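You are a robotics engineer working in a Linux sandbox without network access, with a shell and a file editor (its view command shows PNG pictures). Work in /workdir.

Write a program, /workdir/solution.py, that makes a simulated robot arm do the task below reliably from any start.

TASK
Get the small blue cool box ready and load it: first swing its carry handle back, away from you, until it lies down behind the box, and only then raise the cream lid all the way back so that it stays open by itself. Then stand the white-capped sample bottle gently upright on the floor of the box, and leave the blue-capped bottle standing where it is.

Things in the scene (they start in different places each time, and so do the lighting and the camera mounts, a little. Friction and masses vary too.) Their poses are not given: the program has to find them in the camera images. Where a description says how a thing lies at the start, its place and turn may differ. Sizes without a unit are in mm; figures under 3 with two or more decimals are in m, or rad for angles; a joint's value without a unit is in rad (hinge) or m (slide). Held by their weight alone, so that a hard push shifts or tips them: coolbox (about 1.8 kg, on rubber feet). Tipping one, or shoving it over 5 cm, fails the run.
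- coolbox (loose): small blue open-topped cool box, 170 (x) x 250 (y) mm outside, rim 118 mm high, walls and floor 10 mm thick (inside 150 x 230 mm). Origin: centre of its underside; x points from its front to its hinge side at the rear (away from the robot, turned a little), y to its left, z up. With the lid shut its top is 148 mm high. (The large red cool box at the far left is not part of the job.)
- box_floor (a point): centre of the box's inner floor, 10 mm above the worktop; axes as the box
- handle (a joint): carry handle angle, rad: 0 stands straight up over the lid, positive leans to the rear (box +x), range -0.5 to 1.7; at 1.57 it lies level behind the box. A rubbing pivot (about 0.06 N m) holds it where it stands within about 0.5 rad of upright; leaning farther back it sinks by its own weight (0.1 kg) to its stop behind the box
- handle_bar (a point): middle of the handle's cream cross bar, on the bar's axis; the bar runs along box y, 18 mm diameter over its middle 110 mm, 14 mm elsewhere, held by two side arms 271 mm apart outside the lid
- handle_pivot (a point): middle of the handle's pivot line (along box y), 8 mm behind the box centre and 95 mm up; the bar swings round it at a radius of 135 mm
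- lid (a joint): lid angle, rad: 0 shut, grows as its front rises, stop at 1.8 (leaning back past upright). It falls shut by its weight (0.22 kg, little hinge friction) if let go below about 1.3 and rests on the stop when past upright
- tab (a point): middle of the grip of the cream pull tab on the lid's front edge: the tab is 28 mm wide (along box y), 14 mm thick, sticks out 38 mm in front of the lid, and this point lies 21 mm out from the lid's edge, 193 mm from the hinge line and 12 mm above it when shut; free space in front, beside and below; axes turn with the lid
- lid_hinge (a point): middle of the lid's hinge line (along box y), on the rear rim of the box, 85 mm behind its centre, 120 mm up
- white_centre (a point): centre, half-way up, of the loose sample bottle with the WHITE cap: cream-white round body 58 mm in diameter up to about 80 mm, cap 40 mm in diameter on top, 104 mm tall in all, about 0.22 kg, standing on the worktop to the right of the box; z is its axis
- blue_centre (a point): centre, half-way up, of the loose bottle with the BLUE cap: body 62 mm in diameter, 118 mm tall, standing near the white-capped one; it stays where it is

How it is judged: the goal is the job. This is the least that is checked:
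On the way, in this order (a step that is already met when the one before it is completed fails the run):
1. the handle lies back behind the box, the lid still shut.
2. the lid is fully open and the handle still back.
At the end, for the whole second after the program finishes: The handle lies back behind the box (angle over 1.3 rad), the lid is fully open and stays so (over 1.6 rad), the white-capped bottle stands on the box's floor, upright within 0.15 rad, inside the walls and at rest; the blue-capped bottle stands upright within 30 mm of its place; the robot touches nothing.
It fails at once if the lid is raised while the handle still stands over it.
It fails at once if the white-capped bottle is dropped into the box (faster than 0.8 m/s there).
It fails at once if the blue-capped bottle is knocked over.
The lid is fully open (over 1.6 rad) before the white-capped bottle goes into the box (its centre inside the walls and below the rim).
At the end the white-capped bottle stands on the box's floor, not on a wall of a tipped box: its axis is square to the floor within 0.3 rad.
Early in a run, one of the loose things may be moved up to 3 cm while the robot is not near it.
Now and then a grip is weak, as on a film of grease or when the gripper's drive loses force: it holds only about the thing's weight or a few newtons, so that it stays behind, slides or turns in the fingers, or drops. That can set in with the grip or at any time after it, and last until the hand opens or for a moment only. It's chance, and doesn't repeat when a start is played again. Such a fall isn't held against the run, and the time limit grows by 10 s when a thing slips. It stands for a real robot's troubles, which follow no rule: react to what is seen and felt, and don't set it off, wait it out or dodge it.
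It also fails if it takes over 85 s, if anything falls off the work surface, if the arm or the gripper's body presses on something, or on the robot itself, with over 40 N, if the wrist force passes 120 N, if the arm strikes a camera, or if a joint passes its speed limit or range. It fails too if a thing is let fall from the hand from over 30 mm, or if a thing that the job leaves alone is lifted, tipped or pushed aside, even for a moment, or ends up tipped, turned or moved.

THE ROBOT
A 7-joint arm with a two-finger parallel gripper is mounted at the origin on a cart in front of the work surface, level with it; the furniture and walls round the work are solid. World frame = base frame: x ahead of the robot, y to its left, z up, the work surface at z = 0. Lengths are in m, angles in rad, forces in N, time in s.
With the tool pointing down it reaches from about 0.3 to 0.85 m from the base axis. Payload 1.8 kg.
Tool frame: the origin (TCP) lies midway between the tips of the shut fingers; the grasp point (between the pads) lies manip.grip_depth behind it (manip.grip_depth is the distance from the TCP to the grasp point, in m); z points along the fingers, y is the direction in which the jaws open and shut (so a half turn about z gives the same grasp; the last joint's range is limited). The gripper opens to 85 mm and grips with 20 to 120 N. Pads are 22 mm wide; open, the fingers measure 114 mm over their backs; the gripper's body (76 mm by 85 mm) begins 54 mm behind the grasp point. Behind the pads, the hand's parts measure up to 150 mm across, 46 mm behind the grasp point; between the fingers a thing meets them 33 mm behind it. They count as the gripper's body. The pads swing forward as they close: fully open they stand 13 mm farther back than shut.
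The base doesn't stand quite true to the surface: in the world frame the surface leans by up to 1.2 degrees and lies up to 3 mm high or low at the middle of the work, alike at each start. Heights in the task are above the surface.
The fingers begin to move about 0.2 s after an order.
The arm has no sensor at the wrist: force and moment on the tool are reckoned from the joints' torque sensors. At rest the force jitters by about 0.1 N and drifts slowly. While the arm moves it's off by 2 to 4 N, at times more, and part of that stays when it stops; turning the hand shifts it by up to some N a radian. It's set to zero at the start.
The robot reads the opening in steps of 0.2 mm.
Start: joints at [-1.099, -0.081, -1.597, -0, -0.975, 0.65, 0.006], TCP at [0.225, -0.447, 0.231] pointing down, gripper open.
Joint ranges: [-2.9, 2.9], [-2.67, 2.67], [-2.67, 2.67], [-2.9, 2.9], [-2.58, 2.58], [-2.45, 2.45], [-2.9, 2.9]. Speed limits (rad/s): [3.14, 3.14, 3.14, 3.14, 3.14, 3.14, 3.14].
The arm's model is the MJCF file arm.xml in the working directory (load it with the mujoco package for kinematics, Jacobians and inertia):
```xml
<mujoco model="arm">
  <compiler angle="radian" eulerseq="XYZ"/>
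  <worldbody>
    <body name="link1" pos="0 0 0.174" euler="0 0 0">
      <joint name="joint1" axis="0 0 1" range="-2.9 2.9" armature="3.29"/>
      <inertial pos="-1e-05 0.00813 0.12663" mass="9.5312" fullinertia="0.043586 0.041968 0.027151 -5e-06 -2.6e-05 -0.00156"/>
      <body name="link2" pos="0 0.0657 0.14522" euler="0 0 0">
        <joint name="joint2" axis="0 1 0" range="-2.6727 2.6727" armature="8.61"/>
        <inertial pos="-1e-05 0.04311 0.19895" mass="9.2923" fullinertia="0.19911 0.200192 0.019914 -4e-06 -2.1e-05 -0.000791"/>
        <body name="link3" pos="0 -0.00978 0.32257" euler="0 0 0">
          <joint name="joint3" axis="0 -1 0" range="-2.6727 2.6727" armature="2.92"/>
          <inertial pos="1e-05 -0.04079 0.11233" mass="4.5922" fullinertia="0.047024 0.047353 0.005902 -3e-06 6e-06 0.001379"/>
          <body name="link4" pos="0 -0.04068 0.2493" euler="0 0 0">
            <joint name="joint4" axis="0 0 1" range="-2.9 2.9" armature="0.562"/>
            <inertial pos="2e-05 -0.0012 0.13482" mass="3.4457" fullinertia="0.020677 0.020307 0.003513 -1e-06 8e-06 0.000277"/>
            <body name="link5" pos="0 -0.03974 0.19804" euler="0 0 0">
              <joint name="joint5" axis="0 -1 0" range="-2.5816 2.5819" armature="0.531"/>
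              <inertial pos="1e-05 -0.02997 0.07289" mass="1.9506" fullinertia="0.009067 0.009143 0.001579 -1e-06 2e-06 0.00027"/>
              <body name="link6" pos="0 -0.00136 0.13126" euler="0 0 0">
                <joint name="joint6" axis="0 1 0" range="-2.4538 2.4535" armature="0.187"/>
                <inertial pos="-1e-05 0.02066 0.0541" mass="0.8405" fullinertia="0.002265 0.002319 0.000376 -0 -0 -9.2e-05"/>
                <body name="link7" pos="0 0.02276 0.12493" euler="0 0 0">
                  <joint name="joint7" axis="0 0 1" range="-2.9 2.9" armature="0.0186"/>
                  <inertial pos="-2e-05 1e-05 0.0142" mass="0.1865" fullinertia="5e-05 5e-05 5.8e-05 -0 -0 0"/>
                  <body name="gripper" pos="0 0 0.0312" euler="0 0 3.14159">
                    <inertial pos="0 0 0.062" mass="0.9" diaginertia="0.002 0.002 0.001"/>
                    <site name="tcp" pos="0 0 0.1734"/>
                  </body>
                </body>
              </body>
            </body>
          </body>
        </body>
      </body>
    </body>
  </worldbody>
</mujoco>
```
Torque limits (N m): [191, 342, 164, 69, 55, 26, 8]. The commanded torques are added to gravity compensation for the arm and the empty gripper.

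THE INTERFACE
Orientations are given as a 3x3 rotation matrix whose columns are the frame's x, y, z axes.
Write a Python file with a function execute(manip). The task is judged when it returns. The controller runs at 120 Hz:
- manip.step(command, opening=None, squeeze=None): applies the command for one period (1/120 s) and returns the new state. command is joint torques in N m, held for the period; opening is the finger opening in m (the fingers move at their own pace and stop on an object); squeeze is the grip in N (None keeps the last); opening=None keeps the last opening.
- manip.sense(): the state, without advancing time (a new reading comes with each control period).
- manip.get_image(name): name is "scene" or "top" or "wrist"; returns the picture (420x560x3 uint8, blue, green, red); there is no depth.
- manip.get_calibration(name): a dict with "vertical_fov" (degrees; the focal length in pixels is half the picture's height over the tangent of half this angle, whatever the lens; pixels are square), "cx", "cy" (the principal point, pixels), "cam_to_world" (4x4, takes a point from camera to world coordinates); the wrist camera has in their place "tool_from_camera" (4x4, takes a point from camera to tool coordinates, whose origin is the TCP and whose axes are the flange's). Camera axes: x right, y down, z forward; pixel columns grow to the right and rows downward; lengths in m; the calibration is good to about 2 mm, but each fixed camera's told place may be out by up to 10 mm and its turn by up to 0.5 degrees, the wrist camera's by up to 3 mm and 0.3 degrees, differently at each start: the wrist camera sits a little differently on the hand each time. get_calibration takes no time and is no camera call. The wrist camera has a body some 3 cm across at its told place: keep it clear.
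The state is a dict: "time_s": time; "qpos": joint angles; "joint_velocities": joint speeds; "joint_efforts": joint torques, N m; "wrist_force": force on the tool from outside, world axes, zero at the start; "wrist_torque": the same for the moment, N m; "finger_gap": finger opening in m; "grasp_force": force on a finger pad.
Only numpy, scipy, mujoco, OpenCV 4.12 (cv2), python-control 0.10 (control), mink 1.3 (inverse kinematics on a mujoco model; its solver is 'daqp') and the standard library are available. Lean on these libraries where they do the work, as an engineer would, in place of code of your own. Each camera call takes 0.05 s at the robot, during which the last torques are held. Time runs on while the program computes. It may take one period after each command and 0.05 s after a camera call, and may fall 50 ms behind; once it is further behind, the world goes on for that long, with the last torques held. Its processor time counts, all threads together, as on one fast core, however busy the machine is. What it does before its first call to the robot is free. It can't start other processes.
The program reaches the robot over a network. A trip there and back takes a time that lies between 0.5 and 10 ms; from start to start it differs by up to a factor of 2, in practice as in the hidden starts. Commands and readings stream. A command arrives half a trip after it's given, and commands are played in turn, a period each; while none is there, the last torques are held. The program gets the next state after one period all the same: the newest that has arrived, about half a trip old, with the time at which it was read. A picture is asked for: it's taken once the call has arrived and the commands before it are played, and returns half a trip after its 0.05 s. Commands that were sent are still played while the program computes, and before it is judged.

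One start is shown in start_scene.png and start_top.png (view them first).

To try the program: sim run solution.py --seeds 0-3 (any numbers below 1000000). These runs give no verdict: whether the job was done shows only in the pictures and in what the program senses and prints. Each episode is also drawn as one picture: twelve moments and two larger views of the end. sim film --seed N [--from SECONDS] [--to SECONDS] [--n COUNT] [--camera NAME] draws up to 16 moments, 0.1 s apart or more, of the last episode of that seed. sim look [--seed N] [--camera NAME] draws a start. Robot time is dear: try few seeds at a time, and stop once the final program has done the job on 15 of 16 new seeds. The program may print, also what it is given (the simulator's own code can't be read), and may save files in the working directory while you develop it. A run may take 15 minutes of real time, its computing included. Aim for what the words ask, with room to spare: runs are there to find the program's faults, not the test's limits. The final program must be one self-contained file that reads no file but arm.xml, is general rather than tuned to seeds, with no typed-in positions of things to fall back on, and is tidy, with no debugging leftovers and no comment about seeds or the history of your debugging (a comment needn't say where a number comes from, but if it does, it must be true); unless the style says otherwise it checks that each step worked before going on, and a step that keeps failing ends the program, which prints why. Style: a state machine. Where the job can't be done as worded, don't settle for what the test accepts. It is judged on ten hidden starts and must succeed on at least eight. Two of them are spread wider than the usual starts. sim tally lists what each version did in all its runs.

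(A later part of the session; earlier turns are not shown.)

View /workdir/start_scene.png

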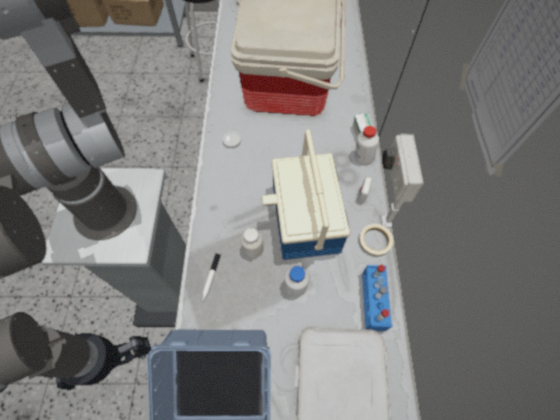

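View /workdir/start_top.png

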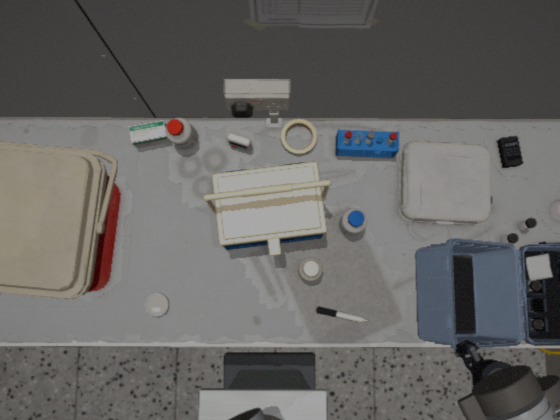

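```bash
cd /workdir; python dev/show.py 95400; cp /tmp/a.png /tmp/c.png; python dev/show.py 78290
```

View /tmp/a.png

View /tmp/c.png

View /tmp/b.png

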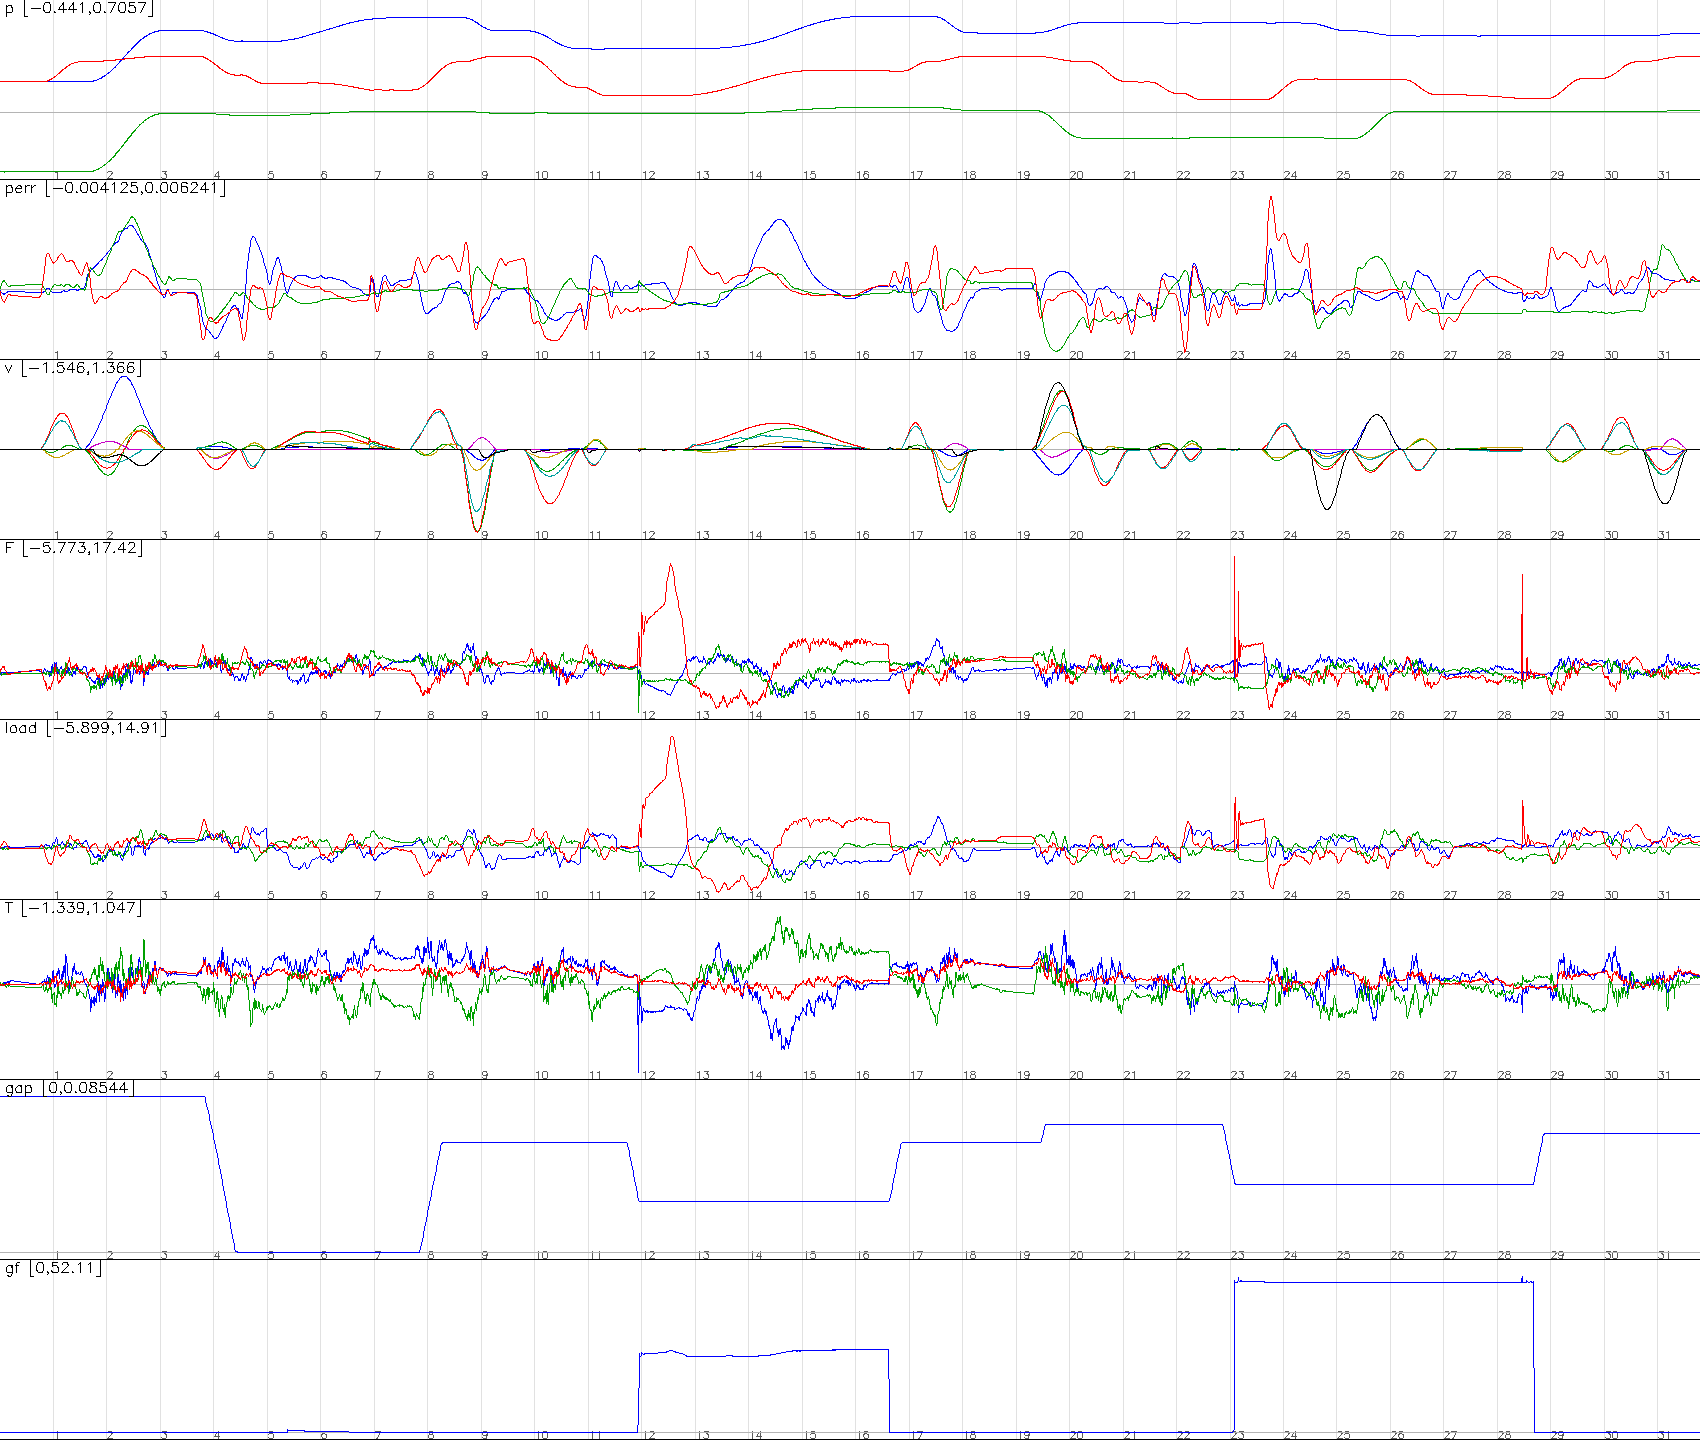

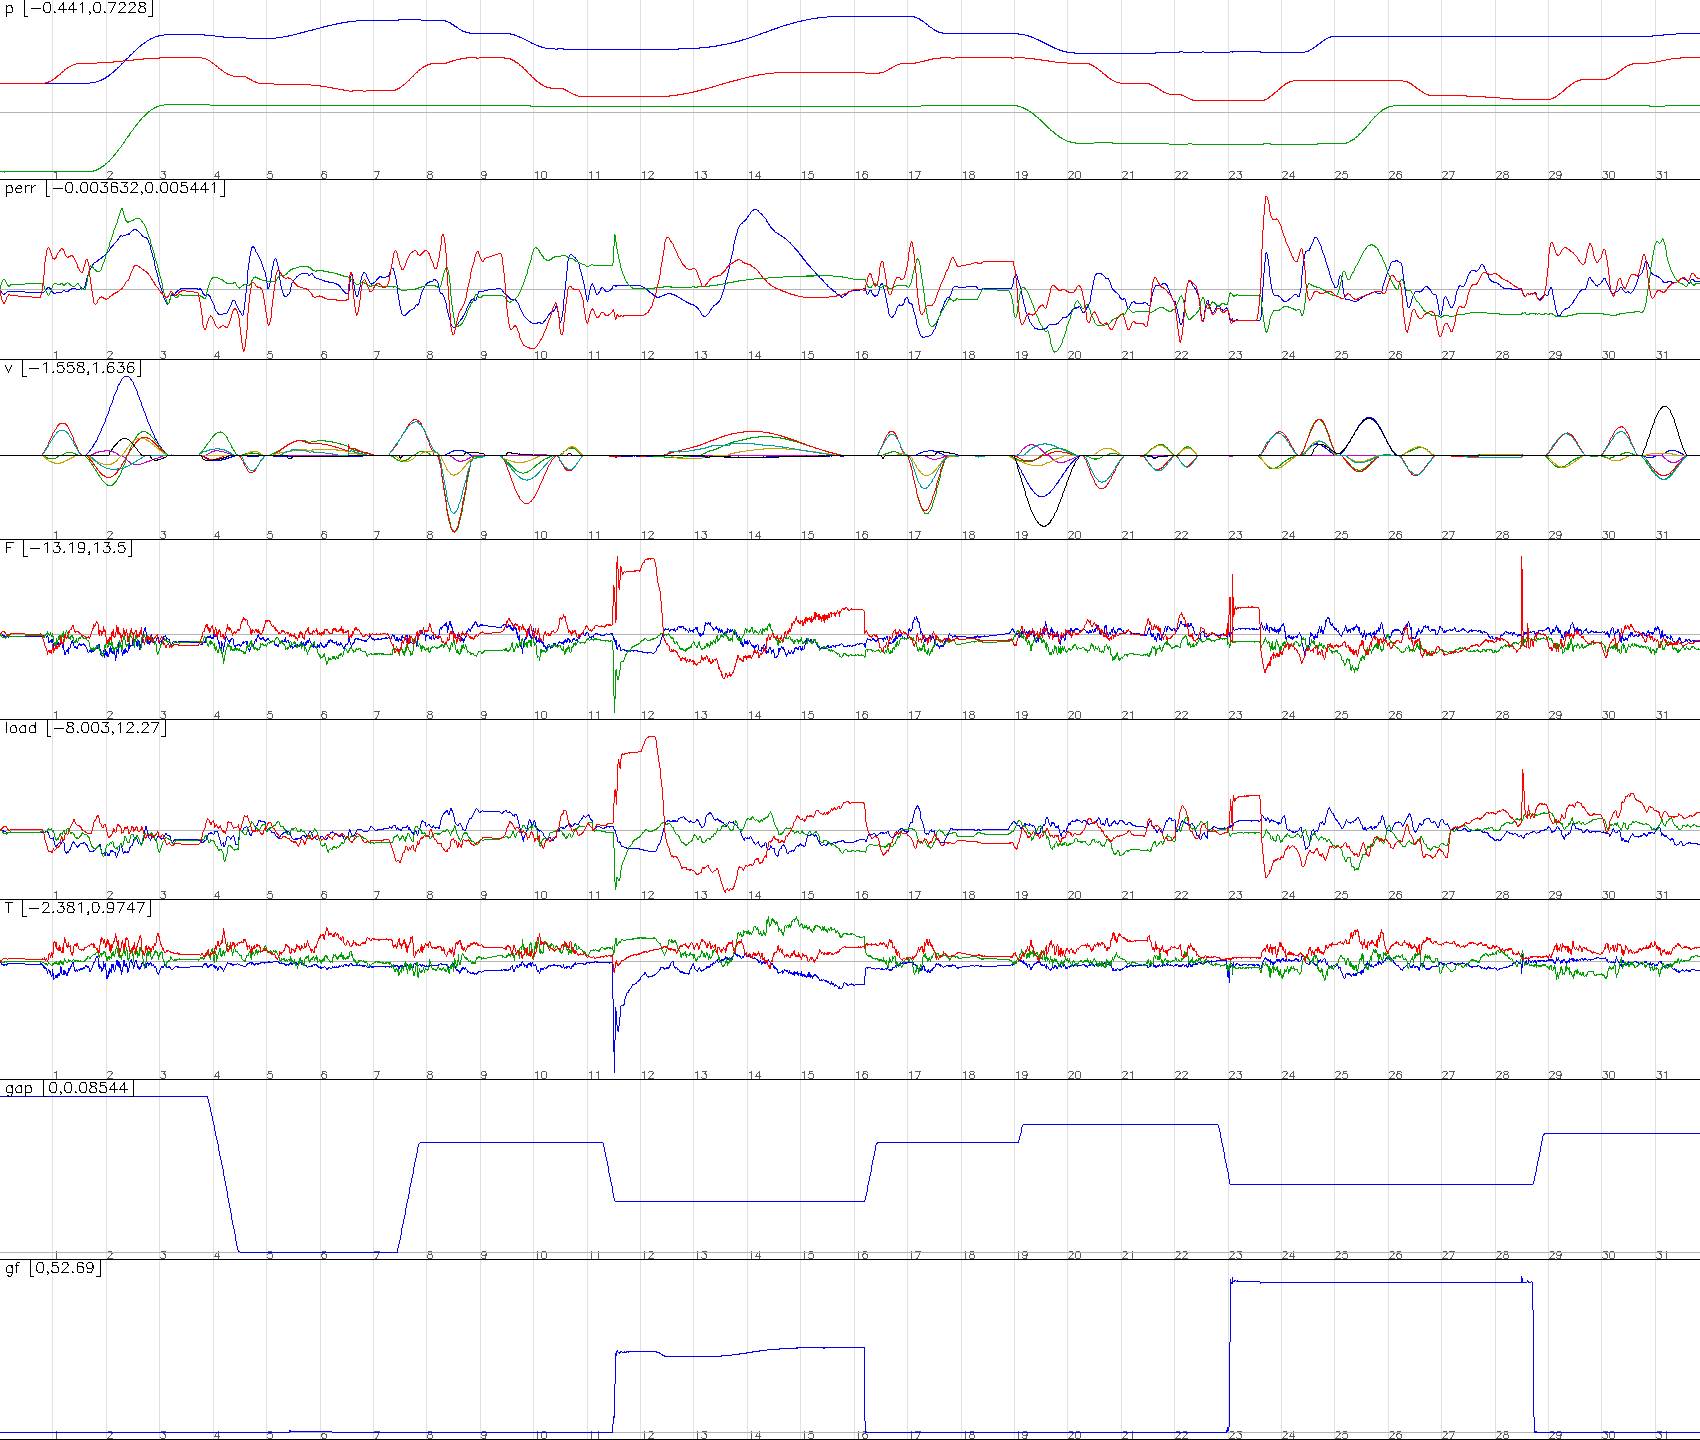

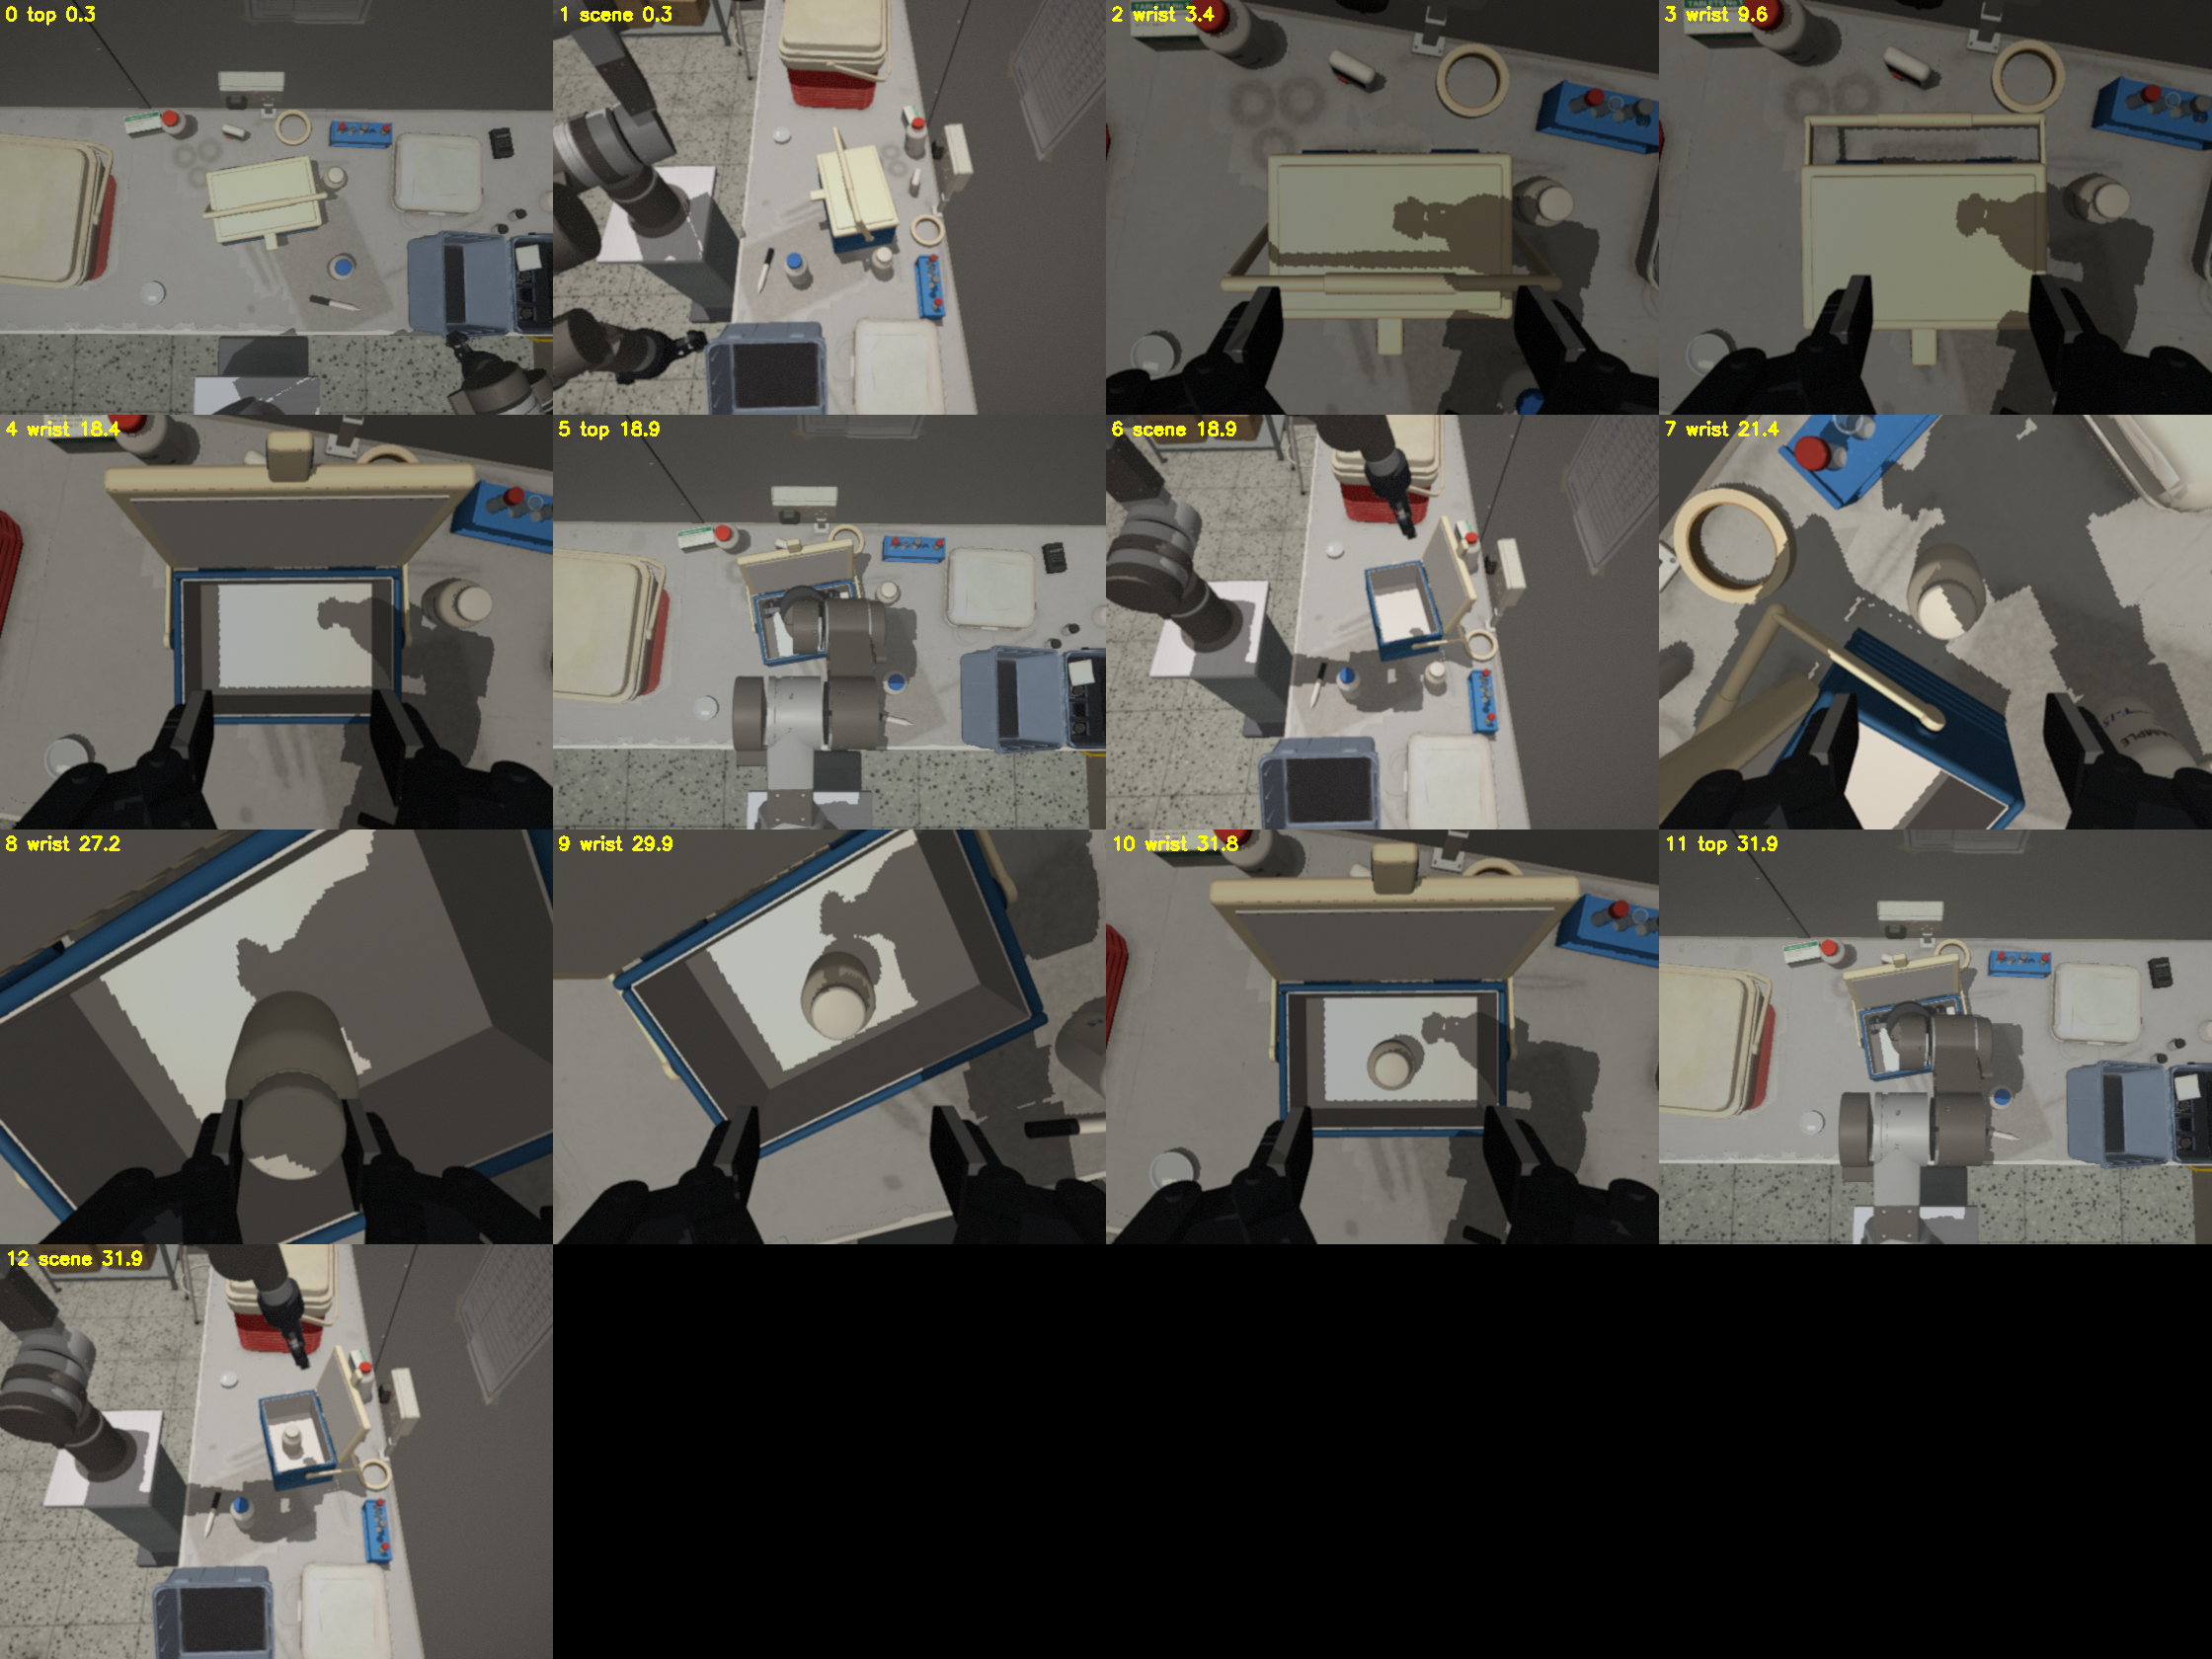

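```bash
cd /workdir; cp solution.py dev/v1.py; python - <<'E'
s=open('solution.py').read()
def rep(a,b):
    global s
    assert s.count(a)==1,a
    s=s.replace(a,b)
def between(a,b,new):
    global s
    i=s.index(a); j=s.index(b,i) if b else len(s); s=s[:i]+new+s[j:]

between("import itertools","def rot_y",'''import itertools
from collections import Counter, namedtuple

import cv2
import mink
import mujoco
import numpy as np
from scipy.optimize import least_squares
from scipy.spatial.transform import Rotation, Slerp

DT = 1 / 120
UP = np.array([0.0, 0.0, 1.0])

# The cool box, in its own frame.
HINGE = np.array([0.085, 0.0, 0.120])
PIVOT = np.array([0.008, 0.0, 0.095])
BAR = np.array([0.008, 0.0, 0.230])  # with the handle upright
TAB_GRIP = np.array([-0.110, 0.0, 0.132])  # with the lid shut
TAB_WIDTH = 0.028
LID_TOP, RIM, FLOOR = 0.148, 0.118, 0.010
INSIDE = np.array([0.075, 0.115])  # half sizes
HANDLE_RANGE = (-0.5, 1.7)
LID_STOP = 1.8

# The white-capped bottle.
BOTTLE_HEIGHT, BOTTLE_RADIUS = 0.104, 0.029
CAP_WIDTH = 0.040

# Spheres (x, y, z, radius; tool frame) round the part-open fingers, knuckles, body and camera.
HAND_SPHERES = np.array([[0, side * y, z, r] for side in (-1, 1) for y, z, r in
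                         ((0.040, -0.014, 0.012), (0.046, -0.040, 0.016), (0.054, -0.070, 0.022))]
                        + [[0, 0, -0.11, 0.045], [0, 0, -0.19, 0.05], [0.083, -0.006, -0.142, 0.025]])


class StepFailed(Exception):
    """A step did not have its intended result."""


# -------------------------------------------------------------------------------- geometry

''')
between("def clearance(","def ease(",'''def changed(values, index, value):
    """A copy with one entry replaced."""
    values = np.array(values, float)
    values[index] = value
    return values


def hand_spheres(position, axes):
    return np.c_[position + HAND_SPHERES[:, :3] @ axes.T, HAND_SPHERES[:, 3]]


def clearance(spheres, columns):
    """Least distance between spheres (x, y, z, radius) and upright columns (x, y, height)."""
    apart = spheres[:, None, :3] - columns
    apart[..., 2] = np.maximum(apart[..., 2], 0)
    return (np.linalg.norm(apart, axis=2) - spheres[:, 3:]).min()


def ring(centre, radius):
    """Columns on a circle, as high as its centre."""
    angles = np.linspace(0, 2 * np.pi, 16, endpoint=False)
    return centre + radius * np.c_[np.cos(angles), np.sin(angles), np.zeros(16)]


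''')
rep('''class StepFailed(Exception):
    """A step did not have its intended result."""


# ---------------------------------------------------------------------------------- shapes''','''# ---------------------------------------------------------------------------------- shapes''')
rep("LID_PARTS, HANDLE_PARTS = (0, 1), (2, 3, 4)","HANDLE_PARTS = (2, 3, 4)")
rep('''    def place(self, pose):
        return (self.points - UP * BOTTLE_HEIGHT / 2) @ (rot_z(pose[3]) @ rot_y(pose[4])).T + pose[:3]
''','''    @staticmethod
    def axes(pose):
        return rot_z(pose[3]) @ rot_y(pose[4])

    def place(self, pose):
        return (self.points - UP * BOTTLE_HEIGHT / 2) @ self.axes(pose).T + pose[:3]
''')
rep("HANDLE_ANGLE, LID_ANGLE = 6, 7","YAW, LEAN, HANDLE_ANGLE, LID_ANGLE = 3, 4, 6, 7  # places in a pose")
between("def changed(pose","# -------------------------------------------",'''def blue_things(view, ignored):
    """Columns for what is blue in the top view: the other bottle's cap, a rack, a case."""
    columns = [np.empty((0, 3))]
    count, labels, stats, centres = cv2.connectedComponentsWithStats((view.warmth < -0.25).astype(np.uint8))
    for k in range(1, count):
        middle = view.on_plane(centres[k], 0.118)
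        area = stats[k, cv2.CC_STAT_AREA] / view.project(middle)[1] ** 2
        if area < 0.0006 or ignored(middle):
            continue
        if area < 0.0025:
            columns.append(ring(middle, 0.028))
        else:
            points = view.on_plane(np.argwhere(labels == k)[::9, ::-1].astype(float), 0.04)
            points[:, 2] = 0.22 if area > 0.02 else 0.10  # the larger, the taller it is taken to be
            columns.append(points)
    return np.vstack(columns)


''')
rep("def refine(view, shape, guess, spread, reaches=(8, 5, 3, 3)):","def refine(view, shape, guess, spread):")
rep("    for reach in reaches:","    for reach in (6, 3, 3):")
rep("refine(view, shape, pose, spread, (5, 3, 3))","refine(view, shape, pose, spread)")
between("def cross_checked","def near(",'''def cross_checked(view, other_view, shape, guesses, height, allowed, spread):
    """Like `locate`, but scored by both fixed cameras, which may disagree by a few centimetres."""
    found = []
    for score, pose in locate(view, shape, guesses, height, allowed, spread, count=3):
        again = locate(other_view, shape, [pose], height, near(pose, 0.035), spread)
        found.append(((score + best_of(again)[0]) / 2, pose))
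    return found


def best_of(found):
    return max(found, key=lambda pair: pair[0], default=(0.0, None))


''')
rep('''Returns (support, pose) pairs, best first."""''','''Returns (support, pose) pairs."""''')
rep("    return sorted(((support(view, shape, pose), pose) for pose in poses), key=lambda found: -found[0])","    return [(support(view, shape, pose), pose) for pose in poses]")

# ---- arm
rep('''        self.tool_task.set_target(mink.SE3.from_rotation_and_translation(mink.SO3.from_matrix(axes), self.position))
        velocity = mink.solve_ik(self.reference, [self.tool_task, self.posture_task], DT, "daqp",
                                 damping=1e-5, limits=self.limits)
        self.reference.integrate_inplace(velocity, DT)
''','''        velocity = self.advance(self.reference, self.position, axes, DT)
''')
rep('''    def tick(self''','''    def advance(self, configuration, position, axes, seconds):
        """One step of inverse kinematics; returns the joint speeds."""
        self.tool_task.set_target(mink.SE3.from_rotation_and_translation(mink.SO3.from_matrix(axes), position))
        velocity = mink.solve_ik(configuration, [self.tool_task, self.posture_task], seconds, "daqp",
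                                 damping=1e-5, limits=self.limits)
        configuration.integrate_inplace(velocity, seconds)
        return velocity

    def tick(self''')
between("    def move(self","    def halt",'''    @staticmethod
    def line(start, end, speed):
        """Positions and orientations, one per period, on a straight move between two tool poses."""
        step, turn = end[0] - start[0], Rotation.from_matrix([start[1], end[1]])
        base_turn = np.arctan2(end[0][1], end[0][0]) - np.arctan2(start[0][1], start[0][0])
        wrist_turn = (turn[1].inv() * Rotation.from_rotvec(base_turn * UP) * turn[0]).magnitude()
        distance, angle = np.linalg.norm(step), max(abs(base_turn), wrist_turn)
        progress = ease(max(distance / speed, 2.1 * np.sqrt(distance), angle / 0.8, 1.3 * np.sqrt(angle), 0.1))
        return start[0] + progress[:, None] * step, Slerp([0, 1], turn)(progress).as_matrix()

    def move(self, position, axes=None, speed=0.3, until=None):
        """Go in a straight line at this mean speed. Returns True if `until` stopped it early."""
        end = np.asarray(position), self.axes if axes is None else axes
        for pose in zip(*self.line((self.position, self.axes), end, speed)):
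            self.tick(*pose)
            if until is not None and until():
                self.halt()
                return True
        return False

    def can_follow(self, poses, columns, speed):
        """Rehearse moves through these tool poses: within the joints' means and clear of everything?"""
        trial, stride = mink.Configuration(self.model, self.reference.q), 6
        for start, end in zip([(self.position, self.axes)] + poses, poses):
            for position, axes in zip(*(values[::stride] for values in self.line(start, end, speed))):
                velocity = self.advance(trial, position, axes, stride * DT)
                links = trial.data.xpos[4:7]
                wrist = np.c_[np.vstack([links, (links[1:] + links[:-1]) / 2]), np.full(5, 0.075)]
                spheres = np.vstack([hand_spheres(position, axes), wrist])
                from_base = np.linalg.norm(spheres[:, :2], axis=1)
                if (np.abs(velocity).max() > 2.0 or np.linalg.norm(trial.data.site_xpos[0] - position) > 0.004
                        or np.any(from_base + spheres[:, 3] > 0.86)
                        or np.any((from_base - spheres[:, 3] < 0.14) & (spheres[:, 2] < 0.42))
                        or clearance(spheres, columns) < 0.004):
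                    return False
        return True

''')
between("    def approach(","    def rise_to",'''    def approach(self, position):
        """Move slowly near things, giving up at an unexpected contact."""
        self.tare()
        if self.move(position, speed=0.1, until=lambda: np.linalg.norm(self.load) > 12.0):
            raise StepFailed("the hand met something unexpected")

''')
between("    def grip(","    def look",'''    def grip(self, width, squeeze):
        """Close on something of this width, the hand yielding so as not to push it about."""
        self.wait(0.15)
        self.tare()
        self.opening, self.squeeze = 0.0, squeeze
        for _ in range(round(0.9 / DT)):
            self.tick(self.position + self.give_way(self.axes.T[1:], 1.5), self.axes)
        if abs(self.gap - width) > 0.005:
            raise StepFailed(f"the fingers closed to {self.gap * 1000:.0f} mm instead of {width * 1000:.0f} mm")
        if self.state["grasp_force"] < squeeze / 2:
            raise StepFailed("the grip is weak")

''')

between("class Job:",None,'''# How to move the bottle: its width where gripped, tool poses from the grip to the set-down,
# and the pose in which that leaves it.
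Transfer = namedtuple("Transfer", "width poses result")


class Job:
    """The state machine. Each state is a method that returns the next state, or None when done.

    find_box > assess > push_handle > check_handle > open_lid > check_lid > find_bottle >
    plan_transfer > grip_bottle > carry_bottle > set_down_bottle > check_bottle

    A state that fails raises StepFailed. The hand then backs off, and `assess` works out from
    a fresh look where to resume.
    """

    MAX_FAILURES = 4  # of any one state
    TRAVEL_HEIGHT = 0.37  # fingertips clear the open lid
    CARRY_SPEED = 0.17

    def __init__(self, manip):
        self.arm = Arm(manip)
        self.box = None  # pose, see BoxShape
        self.bottle = None  # pose, see BottleShape
        self.bottle_home = None  # where it first stood: ground known to be free
        self.false_bottles = []  # places that proved empty on a closer look
        self.clutter = np.empty((0, 3))  # columns to keep the hand away from
        self.transfer = None

    def run(self):
        state, failures = self.find_box, Counter()
        while state is not None:
            self.say(state.__name__)
            try:
                state = state()
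            except StepFailed as failure:
                failures[state] += 1
                self.say(f"{state.__name__} failed: {failure}")
                self.back_off()
                if failures[state] >= self.MAX_FAILURES:
                    self.say(f"giving up: {state.__name__} failed {failures[state]} times, last because {failure}")
                    return
                lost_box = state == self.find_box or (state == self.assess and self.box[LID_ANGLE] == 0)
                state = self.find_box if lost_box else self.assess
        self.say("done: handle back, lid open, bottle standing in the box")

    def say(self, text):
        print(f"{self.arm.state['time_s']:6.2f} s  {text}")

    def back_off(self):
        self.arm.open_to(max(0.06, min(self.arm.gap + 0.015, 0.08)))
        self.arm.rise_to(self.TRAVEL_HEIGHT)

    def clear_the_view(self):
        """Hold the hand high and to the left, out of the fixed cameras' way."""
        self.arm.rise_to(self.TRAVEL_HEIGHT)
        self.arm.move(rot_z(0.45) @ [0.48, 0, 0.45], hand(0.2), speed=0.4)

    # ---- the box's frame

    def to_world(self, points):
        return np.asarray(points) @ BOX.axes(self.box).T + self.box[:3]

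    def to_box(self, places):
        """Box-frame (x, y) of world places."""
        return (places[..., :2] - self.box[:2]) @ rot_z(self.box[YAW])[:2, :2]

    def in_box(self, places, margin=0.0):
        return np.all(np.abs(self.to_box(places)) < INSIDE + margin, axis=-1)

    def ground(self, place):
        """The point on the worktop, or on the box's floor, at this place."""
        return changed(np.r_[place[:2], 0], 2, self.to_world([*self.to_box(place), FLOOR * self.in_box(place)])[2])

    # ---- handle and lid

    def find_box(self):
        """Find the shut box roughly with the fixed cameras."""
        if self.box is not None:
            self.clear_the_view()
        top, scene = self.arm.look("top", "scene")
        below_camera = top.on_plane(top.centre, 0.0)
        guesses = [np.r_[below_camera, yaw, 0, 0, 0, 0] for yaw in np.linspace(-0.7, 0.7, 21)]
        score, pose = best_of(cross_checked(top, scene, LID, guesses, 0.135, in_reach, [0.02, 0.02, 0, 0.1, 0, 0, 0, 0]))
        if score < 0.45:
            raise StepFailed("the box is not in sight")
        self.box = pose
        return self.assess

    def measure_box(self):
        """Measure the box and its lid's angle from above. Returns the wrist camera's view."""
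        self.arm.rise_to(self.TRAVEL_HEIGHT)
        self.arm.move(self.to_world([0.01, 0, 0.41]), hand(self.box[YAW], 0.3), speed=0.4)
        view, = self.arm.look("wrist")
        found = []
        for angle in (0.0, LID_STOP, 1.65, 1.5, 1.35):
            guess = changed(self.box, LID_ANGLE, angle)
            if angle == 0:
                guesses = [changed(guess, YAW, guess[YAW] + turn) for turn in np.linspace(-0.2, 0.2, 9)]
                found += locate(view, LID, guesses, 0.135, near(guess, 0.07), [0.02, 0.02, 0.003, 0.1, 0.01, 0.01, 0, 0])
            else:
                found += locate(view, LID, [guess], 0.2, near(guess, 0.025), [0.01, 0.01, 0, 0.05, 0, 0, 0, 0.05])
            if best_of(found)[0] > 0.8:
                break
        score, pose = best_of(found)
        if score < 0.65:
            raise StepFailed("the box is not where it was expected")
        self.box = pose
        return view

    def handle_is_back(self, view):
        poses = [changed(self.box, HANDLE_ANGLE, a) for a in np.linspace(1.45, HANDLE_RANGE[1] + 0.05, 9)]
        return max(support(view, BOX, pose, BOX.HANDLE_PARTS) for pose in poses) > 0.7

    def assess(self):
        """Look at the box and go to the first step that is still to do."""
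        view = self.measure_box()
        if self.box[LID_ANGLE] > 1.7:
            score, pose = self.sight_bottle(view, self.box, self.in_box)
            if score < 0.7:
                return self.find_bottle
            self.bottle = pose
            return self.plan_transfer if pose[LEAN] else self.check_bottle
        return self.open_lid if self.box[LID_ANGLE] > 0 or self.handle_is_back(view) else self.push_handle

    def push_handle(self):
        """Sweep the shut fingers along the bar's whole arc, until it is far enough back to sink."""
        arm, axes = self.arm, hand(self.box[YAW])

        def fingertips(angle):
            x, _, z = swing(BAR, PIVOT, angle)
            return self.to_world([x - 0.020, 0, max(z - 0.016, LID_TOP + 0.014)])

        first, last = HANDLE_RANGE[0] - 0.15, 1.2
        arm.opening = 0.0
        arm.move(changed(fingertips(first), 2, 0.27), axes)
        arm.open_to(0.0)
        arm.approach(fingertips(first))
        arm.tare()
        for angle in first + ease(3.5) * (last - first):
            arm.tick(fingertips(angle), axes)
            if np.linalg.norm(arm.load) > 12:
                arm.halt()
                raise StepFailed("the handle resists")
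        arm.opening = 0.085
        return self.check_handle

    def check_handle(self):
        if not self.handle_is_back(self.measure_box()):
            raise StepFailed("the handle does not lie behind the box")
        return self.open_lid

    def open_lid(self):
        """Pinch the tab by its sides and carry it round the hinge; it swivels between the pads."""
        arm, start = self.arm, self.box[LID_ANGLE]

        def fingertips():
            return self.to_world(swing(TAB_GRIP, HINGE, start)) + 0.011 * arm.axes[:, 2]

        arm.opening = 0.06
        arm.move(fingertips() + 0.10 * UP, hand(self.box[YAW], 0.15))
        if start == 0:  # the box may have been moved while the hand was far from it
            view, = arm.look("wrist")
            score, pose = best_of(locate(view, LID, [self.box], 0.135, near(self.box, 0.04), [0.01, 0.01, 0, 0.05, 0, 0, 0, 0]))
            if score < 0.6:
                raise StepFailed("the tab is not where it was expected")
            self.box = pose
        arm.move(fingertips() + 0.04 * UP, hand(self.box[YAW], 0.15))
        arm.approach(fingertips())
        arm.grip(TAB_WIDTH, 20.0)
        reached = self.turn_lid(start, LID_STOP - 0.04)
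        if reached < 1.6:
            self.turn_lid(reached, start)
            raise StepFailed(f"the lid resists at {reached:.2f} rad")
        arm.open_to(0.06)
        return self.check_lid

    def turn_lid(self, start, end):
        """Lead the held tab along its arc, yielding across the arc. Returns the angle reached."""
        arm, axes = self.arm, BOX.axes(self.box)
        offset = arm.position - self.to_world(swing(TAB_GRIP, HINGE, start))
        for angle in start + ease(1.0 + 1.7 * abs(end - start)) * (end - start):
            tab = swing(TAB_GRIP, HINGE, angle)
            outward = axes @ (tab - HINGE) / np.linalg.norm(tab - HINGE)
            offset += arm.give_way(np.array([outward, axes[:, 1]]), 2.5)
            arm.tick(self.to_world(tab) + offset, arm.axes)
            if arm.gap < TAB_WIDTH - 0.008:
                arm.halt()
                raise StepFailed(f"the tab slipped out at {angle:.2f} rad")
            resistance = np.sign(end - start) * arm.load @ np.cross(outward, axes[:, 1])
            if resistance > (9.0 if angle > 1.6 else 15.0):
                arm.halt()
                return angle
        return end

    def check_lid(self):
        self.measure_box()
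        if self.box[LID_ANGLE] < 1.7:
            raise StepFailed(f"the lid stands at {self.box[LID_ANGLE]:.2f} rad")
        return self.find_bottle

    # ---- the bottle

    def bottle_postures(self, place):
        """(guesses, spread) for the bottle standing at a place and, once handled, for it lying there."""
        ground = self.ground(place)
        postures = [([np.r_[ground + UP * BOTTLE_HEIGHT / 2, 0, 0]], [0.01, 0.01, 0, 0, 0])]
        if self.transfer is not None:
            for headings in np.split(np.linspace(-np.pi, np.pi, 24, endpoint=False), 2):
                postures.append(([np.r_[ground + UP * BOTTLE_RADIUS, heading, np.pi / 2] for heading in headings],
                                 [0.01, 0.01, 0, 0.2, 0]))
        return postures

    def sight_bottle(self, view, place, allowed):
        """The best (support, pose) for the bottle in one view."""
        return best_of([found for guesses, spread in self.bottle_postures(place)
                        for found in locate(view, BOTTLE, guesses, guesses[0][2], allowed, spread, count=2)])

    def measure_bottle(self, place):
        """Measure the bottle from straight above a place near it. Returns whether it is there."""
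        self.arm.rise_to(self.TRAVEL_HEIGHT)
        self.arm.move(np.r_[place[:2], self.TRAVEL_HEIGHT], hand(0.0), speed=0.4)
        score, pose = self.sight_bottle(*self.arm.look("wrist"), place, near(place, 0.06))
        if score > 0.7:
            self.bottle = pose
        return score > 0.7

    def find_bottle(self):
        """Find the bottle on the worktop with the fixed cameras and confirm it with the wrist camera."""
        def allowed(places):
            ok = in_reach(places) & ~self.in_box(places, 0.02)
            for place in self.false_bottles:
                ok &= ~near(place, 0.03)(places)
            return ok & (self.to_box(places)[..., 1] < (0.0 if self.transfer is None else 0.2))

        self.clear_the_view()
        top, scene = self.arm.look("top", "scene")
        score, rough = best_of([found for guesses, spread in self.bottle_postures(self.to_world([0, -0.3, 0]))
                                for found in cross_checked(top, scene, BOTTLE, guesses, guesses[0][2], allowed, spread)])
        if score < 0.4:
            raise StepFailed("the white-capped bottle is not in sight")
        if not self.measure_bottle(rough):
            self.false_bottles.append(rough)
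            raise StepFailed("what looked like the white-capped bottle is something else")
        camera_error = changed(self.bottle[:3] - rough[:3], 2, 0)
        self.clutter = blue_things(top, lambda place: self.in_box(place, 0.035)) + camera_error
        if self.bottle_home is None:
            self.bottle_home = self.ground(self.bottle)
        return self.plan_transfer

    def obstacles(self):
        """Columns for the clutter and for the open box: its walls, handle and lid."""
        points = []
        for side in (-1, 1):
            points += [[0.08 * side, y, RIM] for y in np.linspace(-0.12, 0.12, 25)]
            points += [[x, 0.12 * side, RIM] for x in np.linspace(-0.08, 0.08, 17)]
            points += [[x, 0.138 * side, 0.105] for x in np.linspace(0, 0.15, 16)]
        points += [[x, y, 0.32] for x in np.linspace(0.10, 0.15, 4) for y in np.linspace(-0.128, 0.128, 20)]
        return np.vstack([self.to_world(points), self.clutter])

    def plan_transfer(self):
        self.transfer = self.plan_righting() if self.bottle[LEAN] else self.plan_loading()
        return self.grip_bottle

    def plan_loading(self):
        """Take the standing bottle by its cap, the hand turned to where there is room, into the box."""
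        grip_height = BOTTLE_HEIGHT - 0.019
        tips, columns = self.ground(self.bottle) + grip_height * UP, self.obstacles()
        yaws = np.linspace(-1.8, 1.8, 37)
        room = np.array([clearance(hand_spheres(tips, hand(yaw)), columns) for yaw in yaws])
        if room.max() < 0:
            raise StepFailed("there is no room for the hand round the bottle")
        yaw = yaws[np.argmax(np.minimum(room, 0.035) - 0.002 * np.abs(yaws - 0.5))]
        # In the box the hand is turned a little, which keeps its camera away from the lid.
        at_grip, in_box = hand(yaw), hand(self.box[YAW] + np.copysign(0.5, yaw - self.box[YAW]))
        spot, lift = self.to_world([-0.01, 0, FLOOR]), RIM + 0.035 + grip_height
        x, y = self.to_box(self.bottle)
        past_lid = self.to_world([min(x, -0.01), y if x < 0 else min(y, -0.2), lift])
        poses = [(tips, at_grip), (changed(tips, 2, past_lid[2]), at_grip), (past_lid, at_grip),
                 (changed(spot, 2, past_lid[2]), in_box), (spot + grip_height * UP, in_box)]
        return Transfer(CAP_WIDTH, poses, np.r_[spot + UP * BOTTLE_HEIGHT / 2, 0, 0])

    def plan_righting(self):
        """For a toppled bottle: take its cap at a slant, tip the hand over and stand it on the worktop.

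        Where there is no room for that, first lay it down somewhere where there is.
        """
        columns, slant = self.obstacles(), np.pi / 4

        def feasible(*stations):
            """Can the hand dip to each of these tool poses in turn?"""
            if min(clearance(hand_spheres(*station), columns) for station in stations) < 0.004:
                return False
            path = [pose for station in stations for pose in (self.above(station), station, self.above(station))]
            return self.arm.can_follow(path, columns, self.CARRY_SPEED)

        def transfer(width, grip, place, result):
            return Transfer(width, [grip, self.above(grip), self.above(place), place], result)

        def by_cap(centre, axis, axes):
            return centre + 0.042 * axis + 0.007 * axes[:, 2], axes

        def slanted_grips(pose):
            """Both grips on a lying bottle's cap, each with the hand's pitch once the bottle stands."""
            for yaw, pitch in ((pose[YAW] + np.pi, slant), (pose[YAW], -slant)):
                yield by_cap(pose[:3], BOTTLE.axes(pose)[:, 2], hand(yaw, pitch)), yaw, -pitch

        def free(pose):
            line = pose[:3] + np.outer([-0.025, 0, 0.025], BOTTLE.axes(pose)[:, 2])
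            return clearance(np.c_[line, np.full(3, BOTTLE_RADIUS)], columns) > 0.015

        spots = [self.ground(self.bottle_home + [dx, dy, 0]) for dx in (0, -0.04, 0.04) for dy in (0, -0.04, 0.04)]
        turns = sorted(np.linspace(-2.5, 2.5, 11), key=abs)
        for grip, yaw, pitch in slanted_grips(self.bottle):
            if feasible(grip):
                for spot, turn in itertools.product(spots, turns):
                    standing = np.r_[spot + UP * BOTTLE_HEIGHT / 2, 0, 0]
                    place = by_cap(standing[:3], UP, hand(yaw + turn, pitch))
                    if free(standing) and feasible(grip, place):
                        return transfer(CAP_WIDTH, grip, place, standing)
        for yaw in (self.bottle[YAW], self.bottle[YAW] + np.pi):
            grip = self.bottle[:3] - 0.010 * BOTTLE.axes(self.bottle)[:, 2] - 0.013 * UP, hand(yaw)
            if feasible(grip):
                for spot, turn in itertools.product(spots, turns):
                    lying = np.r_[spot + UP * BOTTLE_RADIUS, self.bottle[YAW] + turn, np.pi / 2]
                    place = lying[:3] + rot_z(turn) @ (grip[0] - self.bottle[:3]), hand(yaw + turn)
                    if free(lying) and any(feasible(g) for g, _, _ in slanted_grips(lying)) and feasible(grip, place):
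                        return transfer(2 * BOTTLE_RADIUS, grip, place, lying)
        raise StepFailed("the bottle has toppled where the hand cannot get at it")

    def above(self, pose):
        return changed(pose[0], 2, self.TRAVEL_HEIGHT), pose[1]

    def grip_bottle(self):
        """Go down over the bottle, correct the aim with a close look, and grip."""
        arm = self.arm
        tips, axes = self.transfer.poses[0]
        arm.opening = min(self.transfer.width + 0.025, 0.085)
        arm.move(*self.above((tips, axes)), speed=0.2)
        arm.move(tips + 0.12 * UP)
        view, = arm.look("wrist")
        score, pose = best_of(locate(view, BOTTLE, [self.bottle], self.bottle[2], near(self.bottle, 0.02), [0.01, 0.01, 0, 0, 0]))
        if score < 0.6:
            raise StepFailed("the bottle is not where it was expected")
        tips += pose[:3] - self.bottle[:3]
        arm.approach(tips + 0.05 * UP)
        arm.approach(tips)
        arm.grip(self.transfer.width, 50.0)
        return self.carry_bottle

    def bottle_lost(self):
        return self.arm.gap < self.transfer.width - 0.008

    def carry_bottle(self):
        for position, axes in self.transfer.poses[1:-1]:
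            if self.arm.move(position, axes, self.CARRY_SPEED, until=self.bottle_lost):
                raise StepFailed("the bottle slipped out")
        return self.set_down_bottle

    def set_down_bottle(self):
        """Lower the bottle, slowly at the end, until it is felt to bear on something; then let go."""
        arm, tips = self.arm, self.transfer.poses[-1][0]
        for height, speed, force in ((0.025, 0.12, 12.0), (-0.008, 0.015, 7.0)):
            arm.wait(0.15)
            arm.tare()
            if arm.move(tips + height * UP, speed=speed, until=lambda: arm.load[2] > force or self.bottle_lost()):
                break
        if self.bottle_lost():
            raise StepFailed("the bottle slipped out")
        if arm.position[2] > tips[2] + 0.04:  # too high to let go of it here
            for position, axes in self.transfer.poses[-2:0:-1]:
                arm.move(position, axes, self.CARRY_SPEED)
            arm.approach(self.transfer.poses[0][0] + 0.002 * UP)
            raise StepFailed("something is in the bottle's way, so it was put back")
        self.back_off()
        self.bottle = self.transfer.result
        return self.check_bottle

    def check_bottle(self):
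        if not self.in_box(self.bottle):
            if not self.measure_bottle(self.bottle):
                raise StepFailed("the bottle is not where it was set down")
            return self.plan_transfer
        score, pose = self.sight_bottle(self.measure_box(), self.box, self.in_box)
        if score < 0.7 or pose[LEAN] or self.box[LID_ANGLE] < 1.7:
            raise StepFailed("the bottle is not seen standing in the open box")
        return None


def execute(manip):
    Job(manip).run()
''')
open('solution.py','w').write(s)
E
cat > dev/rec.py <<'E'
import sys,pickle,os,time,numpy as np,traceback
sys.path.insert(0,'/workdir')
import solution
np.set_printoptions(suppress=True,linewidth=200,precision=4)
class Rec:
    def __init__(s,m): s.m=m; s.grip_depth=m.grip_depth; s.log=[]; s.shots=[]; s.job=None; s.hook=None; s.now=''
    def sense(s): return s.m.sense()
    def get_calibration(s,n): return s.m.get_calibration(n)
    def get_image(s,n):
        im=s.m.get_image(n); j=s.job
        s.shots.append(dict(name=n,im=im,st=dict(s.m.sense()),box=None if j.box is None else j.box.copy(),bottle=None if j.bottle is None else j.bottle.copy())); return im
    def step(s,t,o=None,q=None):
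        if s.hook: o=s.hook(s,o)
        st=s.m.step(t,o,q); a=s.job.arm; s.log.append((dict(st),t,a.position,a.reference.q,a.load,o)); return st
def execute(manip,hook=None,setup=None):
    r=Rec(manip); j=r.job=solution.Job(r); r.hook=hook; say=j.say; scores=[]
    bo=solution.best_of
    def best(f):
        if sys._getframe(1).f_code.co_name!='cross_checked': scores.append(sorted([round(a,2) for a,_ in f])[::-1][:3])
        return bo(f)
    solution.best_of=best
    def verbose(t):
        r.now=t
        if scores: print('            scores',scores[-2:],'box',j.box,'bottle',j.bottle); scores.clear()
        say(t)
    j.say=verbose
    if setup: setup(r)
    try: j.run()
    finally:
        solution.best_of=bo
        cal={n:manip.get_calibration(n) for n in ['scene','top','wrist']}
        tag='%05d'%(int(abs(np.array(cal['top']['cam_to_world'])[0,3])*1e7)%100000)
        print('tag',tag); pickle.dump((cal,r.shots,r.log),open(f'/workdir/dev/data/r_{tag}.pkl','wb'))
E
cat > /tmp/t4.py <<'E'
# replay saved pictures through the new checks
import sys,glob,time; sys.path.insert(0,'dev')
from show import *
np.set_printoptions(precision=4,suppress=True,linewidth=200)
class A:
    state={'time_s':0}
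    def rise_to(*a,**k):pass
    move=rise_to
for f in sorted(glob.glob('dev/data/r_*')):
    cal,shots,log=load(f[11:16])
    if len(shots)!=13: continue
    j=S.Job.__new__(S.Job); j.arm=A(); j.box=None; j.transfer=1; V=[view(cal,s) for s in shots]
    j.arm.look=lambda *a:V[:2]; j.find_box(); out=[]
    for i in (2,3,4,10):
        j.arm.look=lambda *a:[V[i]]; t=time.time(); j.measure_box()
        hs=max(S.support(V[i],S.BOX,S.changed(j.box,6,a),S.BOX.HANDLE_PARTS) for a in np.linspace(1.45,1.75,9))
        out.append((round(S.support(V[i],S.LID,j.box),2),round(float(j.box[7]),2),round(hs,2)))
        if i>3: sc,p=j.sight_bottle(V[i],j.box,j.in_box); out.append(('bottle',round(sc,2),round(float(p[4]),1),round(time.time()-t,2)))
    print(f[11:16],out)
E
python /tmp/t4.py
```

```text
09207 [(0.93, 0.0, 0.15), (0.92, 0.0, 1.0), (0.93, 1.81, 0.95), ('bottle', 0.17, 1.6, 0.46), (0.93, 1.82, 0.95), ('bottle', 0.99, 0.0, 0.51)]
31985 [(0.89, 0.0, 0.19), (0.91, 0.0, 0.97), (0.97, 1.8, 0.94), ('bottle', 0.6, 1.6, 0.52), (0.97, 1.81, 0.95), ('bottle', 0.73, 0.0, 0.49)]
36102 [(0.94, 0.0, 0.17), (0.88, 0.0, 0.92), (0.96, 1.81, 0.83), ('bottle', 0.37, 1.6, 0.49), (0.96, 1.81, 0.82), ('bottle', 0.9, 0.0, 0.49)]
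58002 [(0.92, 0.0, 0.14), (0.9, 0.0, 1.0), (0.95, 1.82, 0.95), ('bottle', 0.61, 1.6, 0.48), (0.95, 1.82, 0.94), ('bottle', 0.99, 0.0, 0.51)]
78290 [(0.91, 0.0, 0.19), (0.91, 0.0, 0.98), (0.95, 1.82, 0.94), ('bottle', 0.59, 1.6, 0.46), (0.96, 1.82, 0.95), ('bottle', 0.97, 0.0, 0.54)]
81318 [(0.9, 0.0, 0.1), (0.91, 0.0, 0.97), (0.99, 1.81, 0.82), ('bottle', 0.57, 1.6, 0.52), (0.98, 1.82, 0.82), ('bottle', 0.86, 0.0, 0.5)]
93584 [(0.93, 0.0, 0.12), (0.9, 0.0, 0.97), (0.96, 1.8, 0.82), ('bottle', 0.51, 1.6, 0.49), (0.95, 1.8, 0.84), ('bottle', 0.96, 0.0, 0.51)]
95400 [(0.95, 0.0, 0.15), (0.92, 0.0, 0.87), (0.94, 1.81, 0.66), ('bottle', 0.32, 1.6, 0.54), (0.95, 1.81, 0.68), ('bottle', 1.0, 0.0, 0.49)]
```

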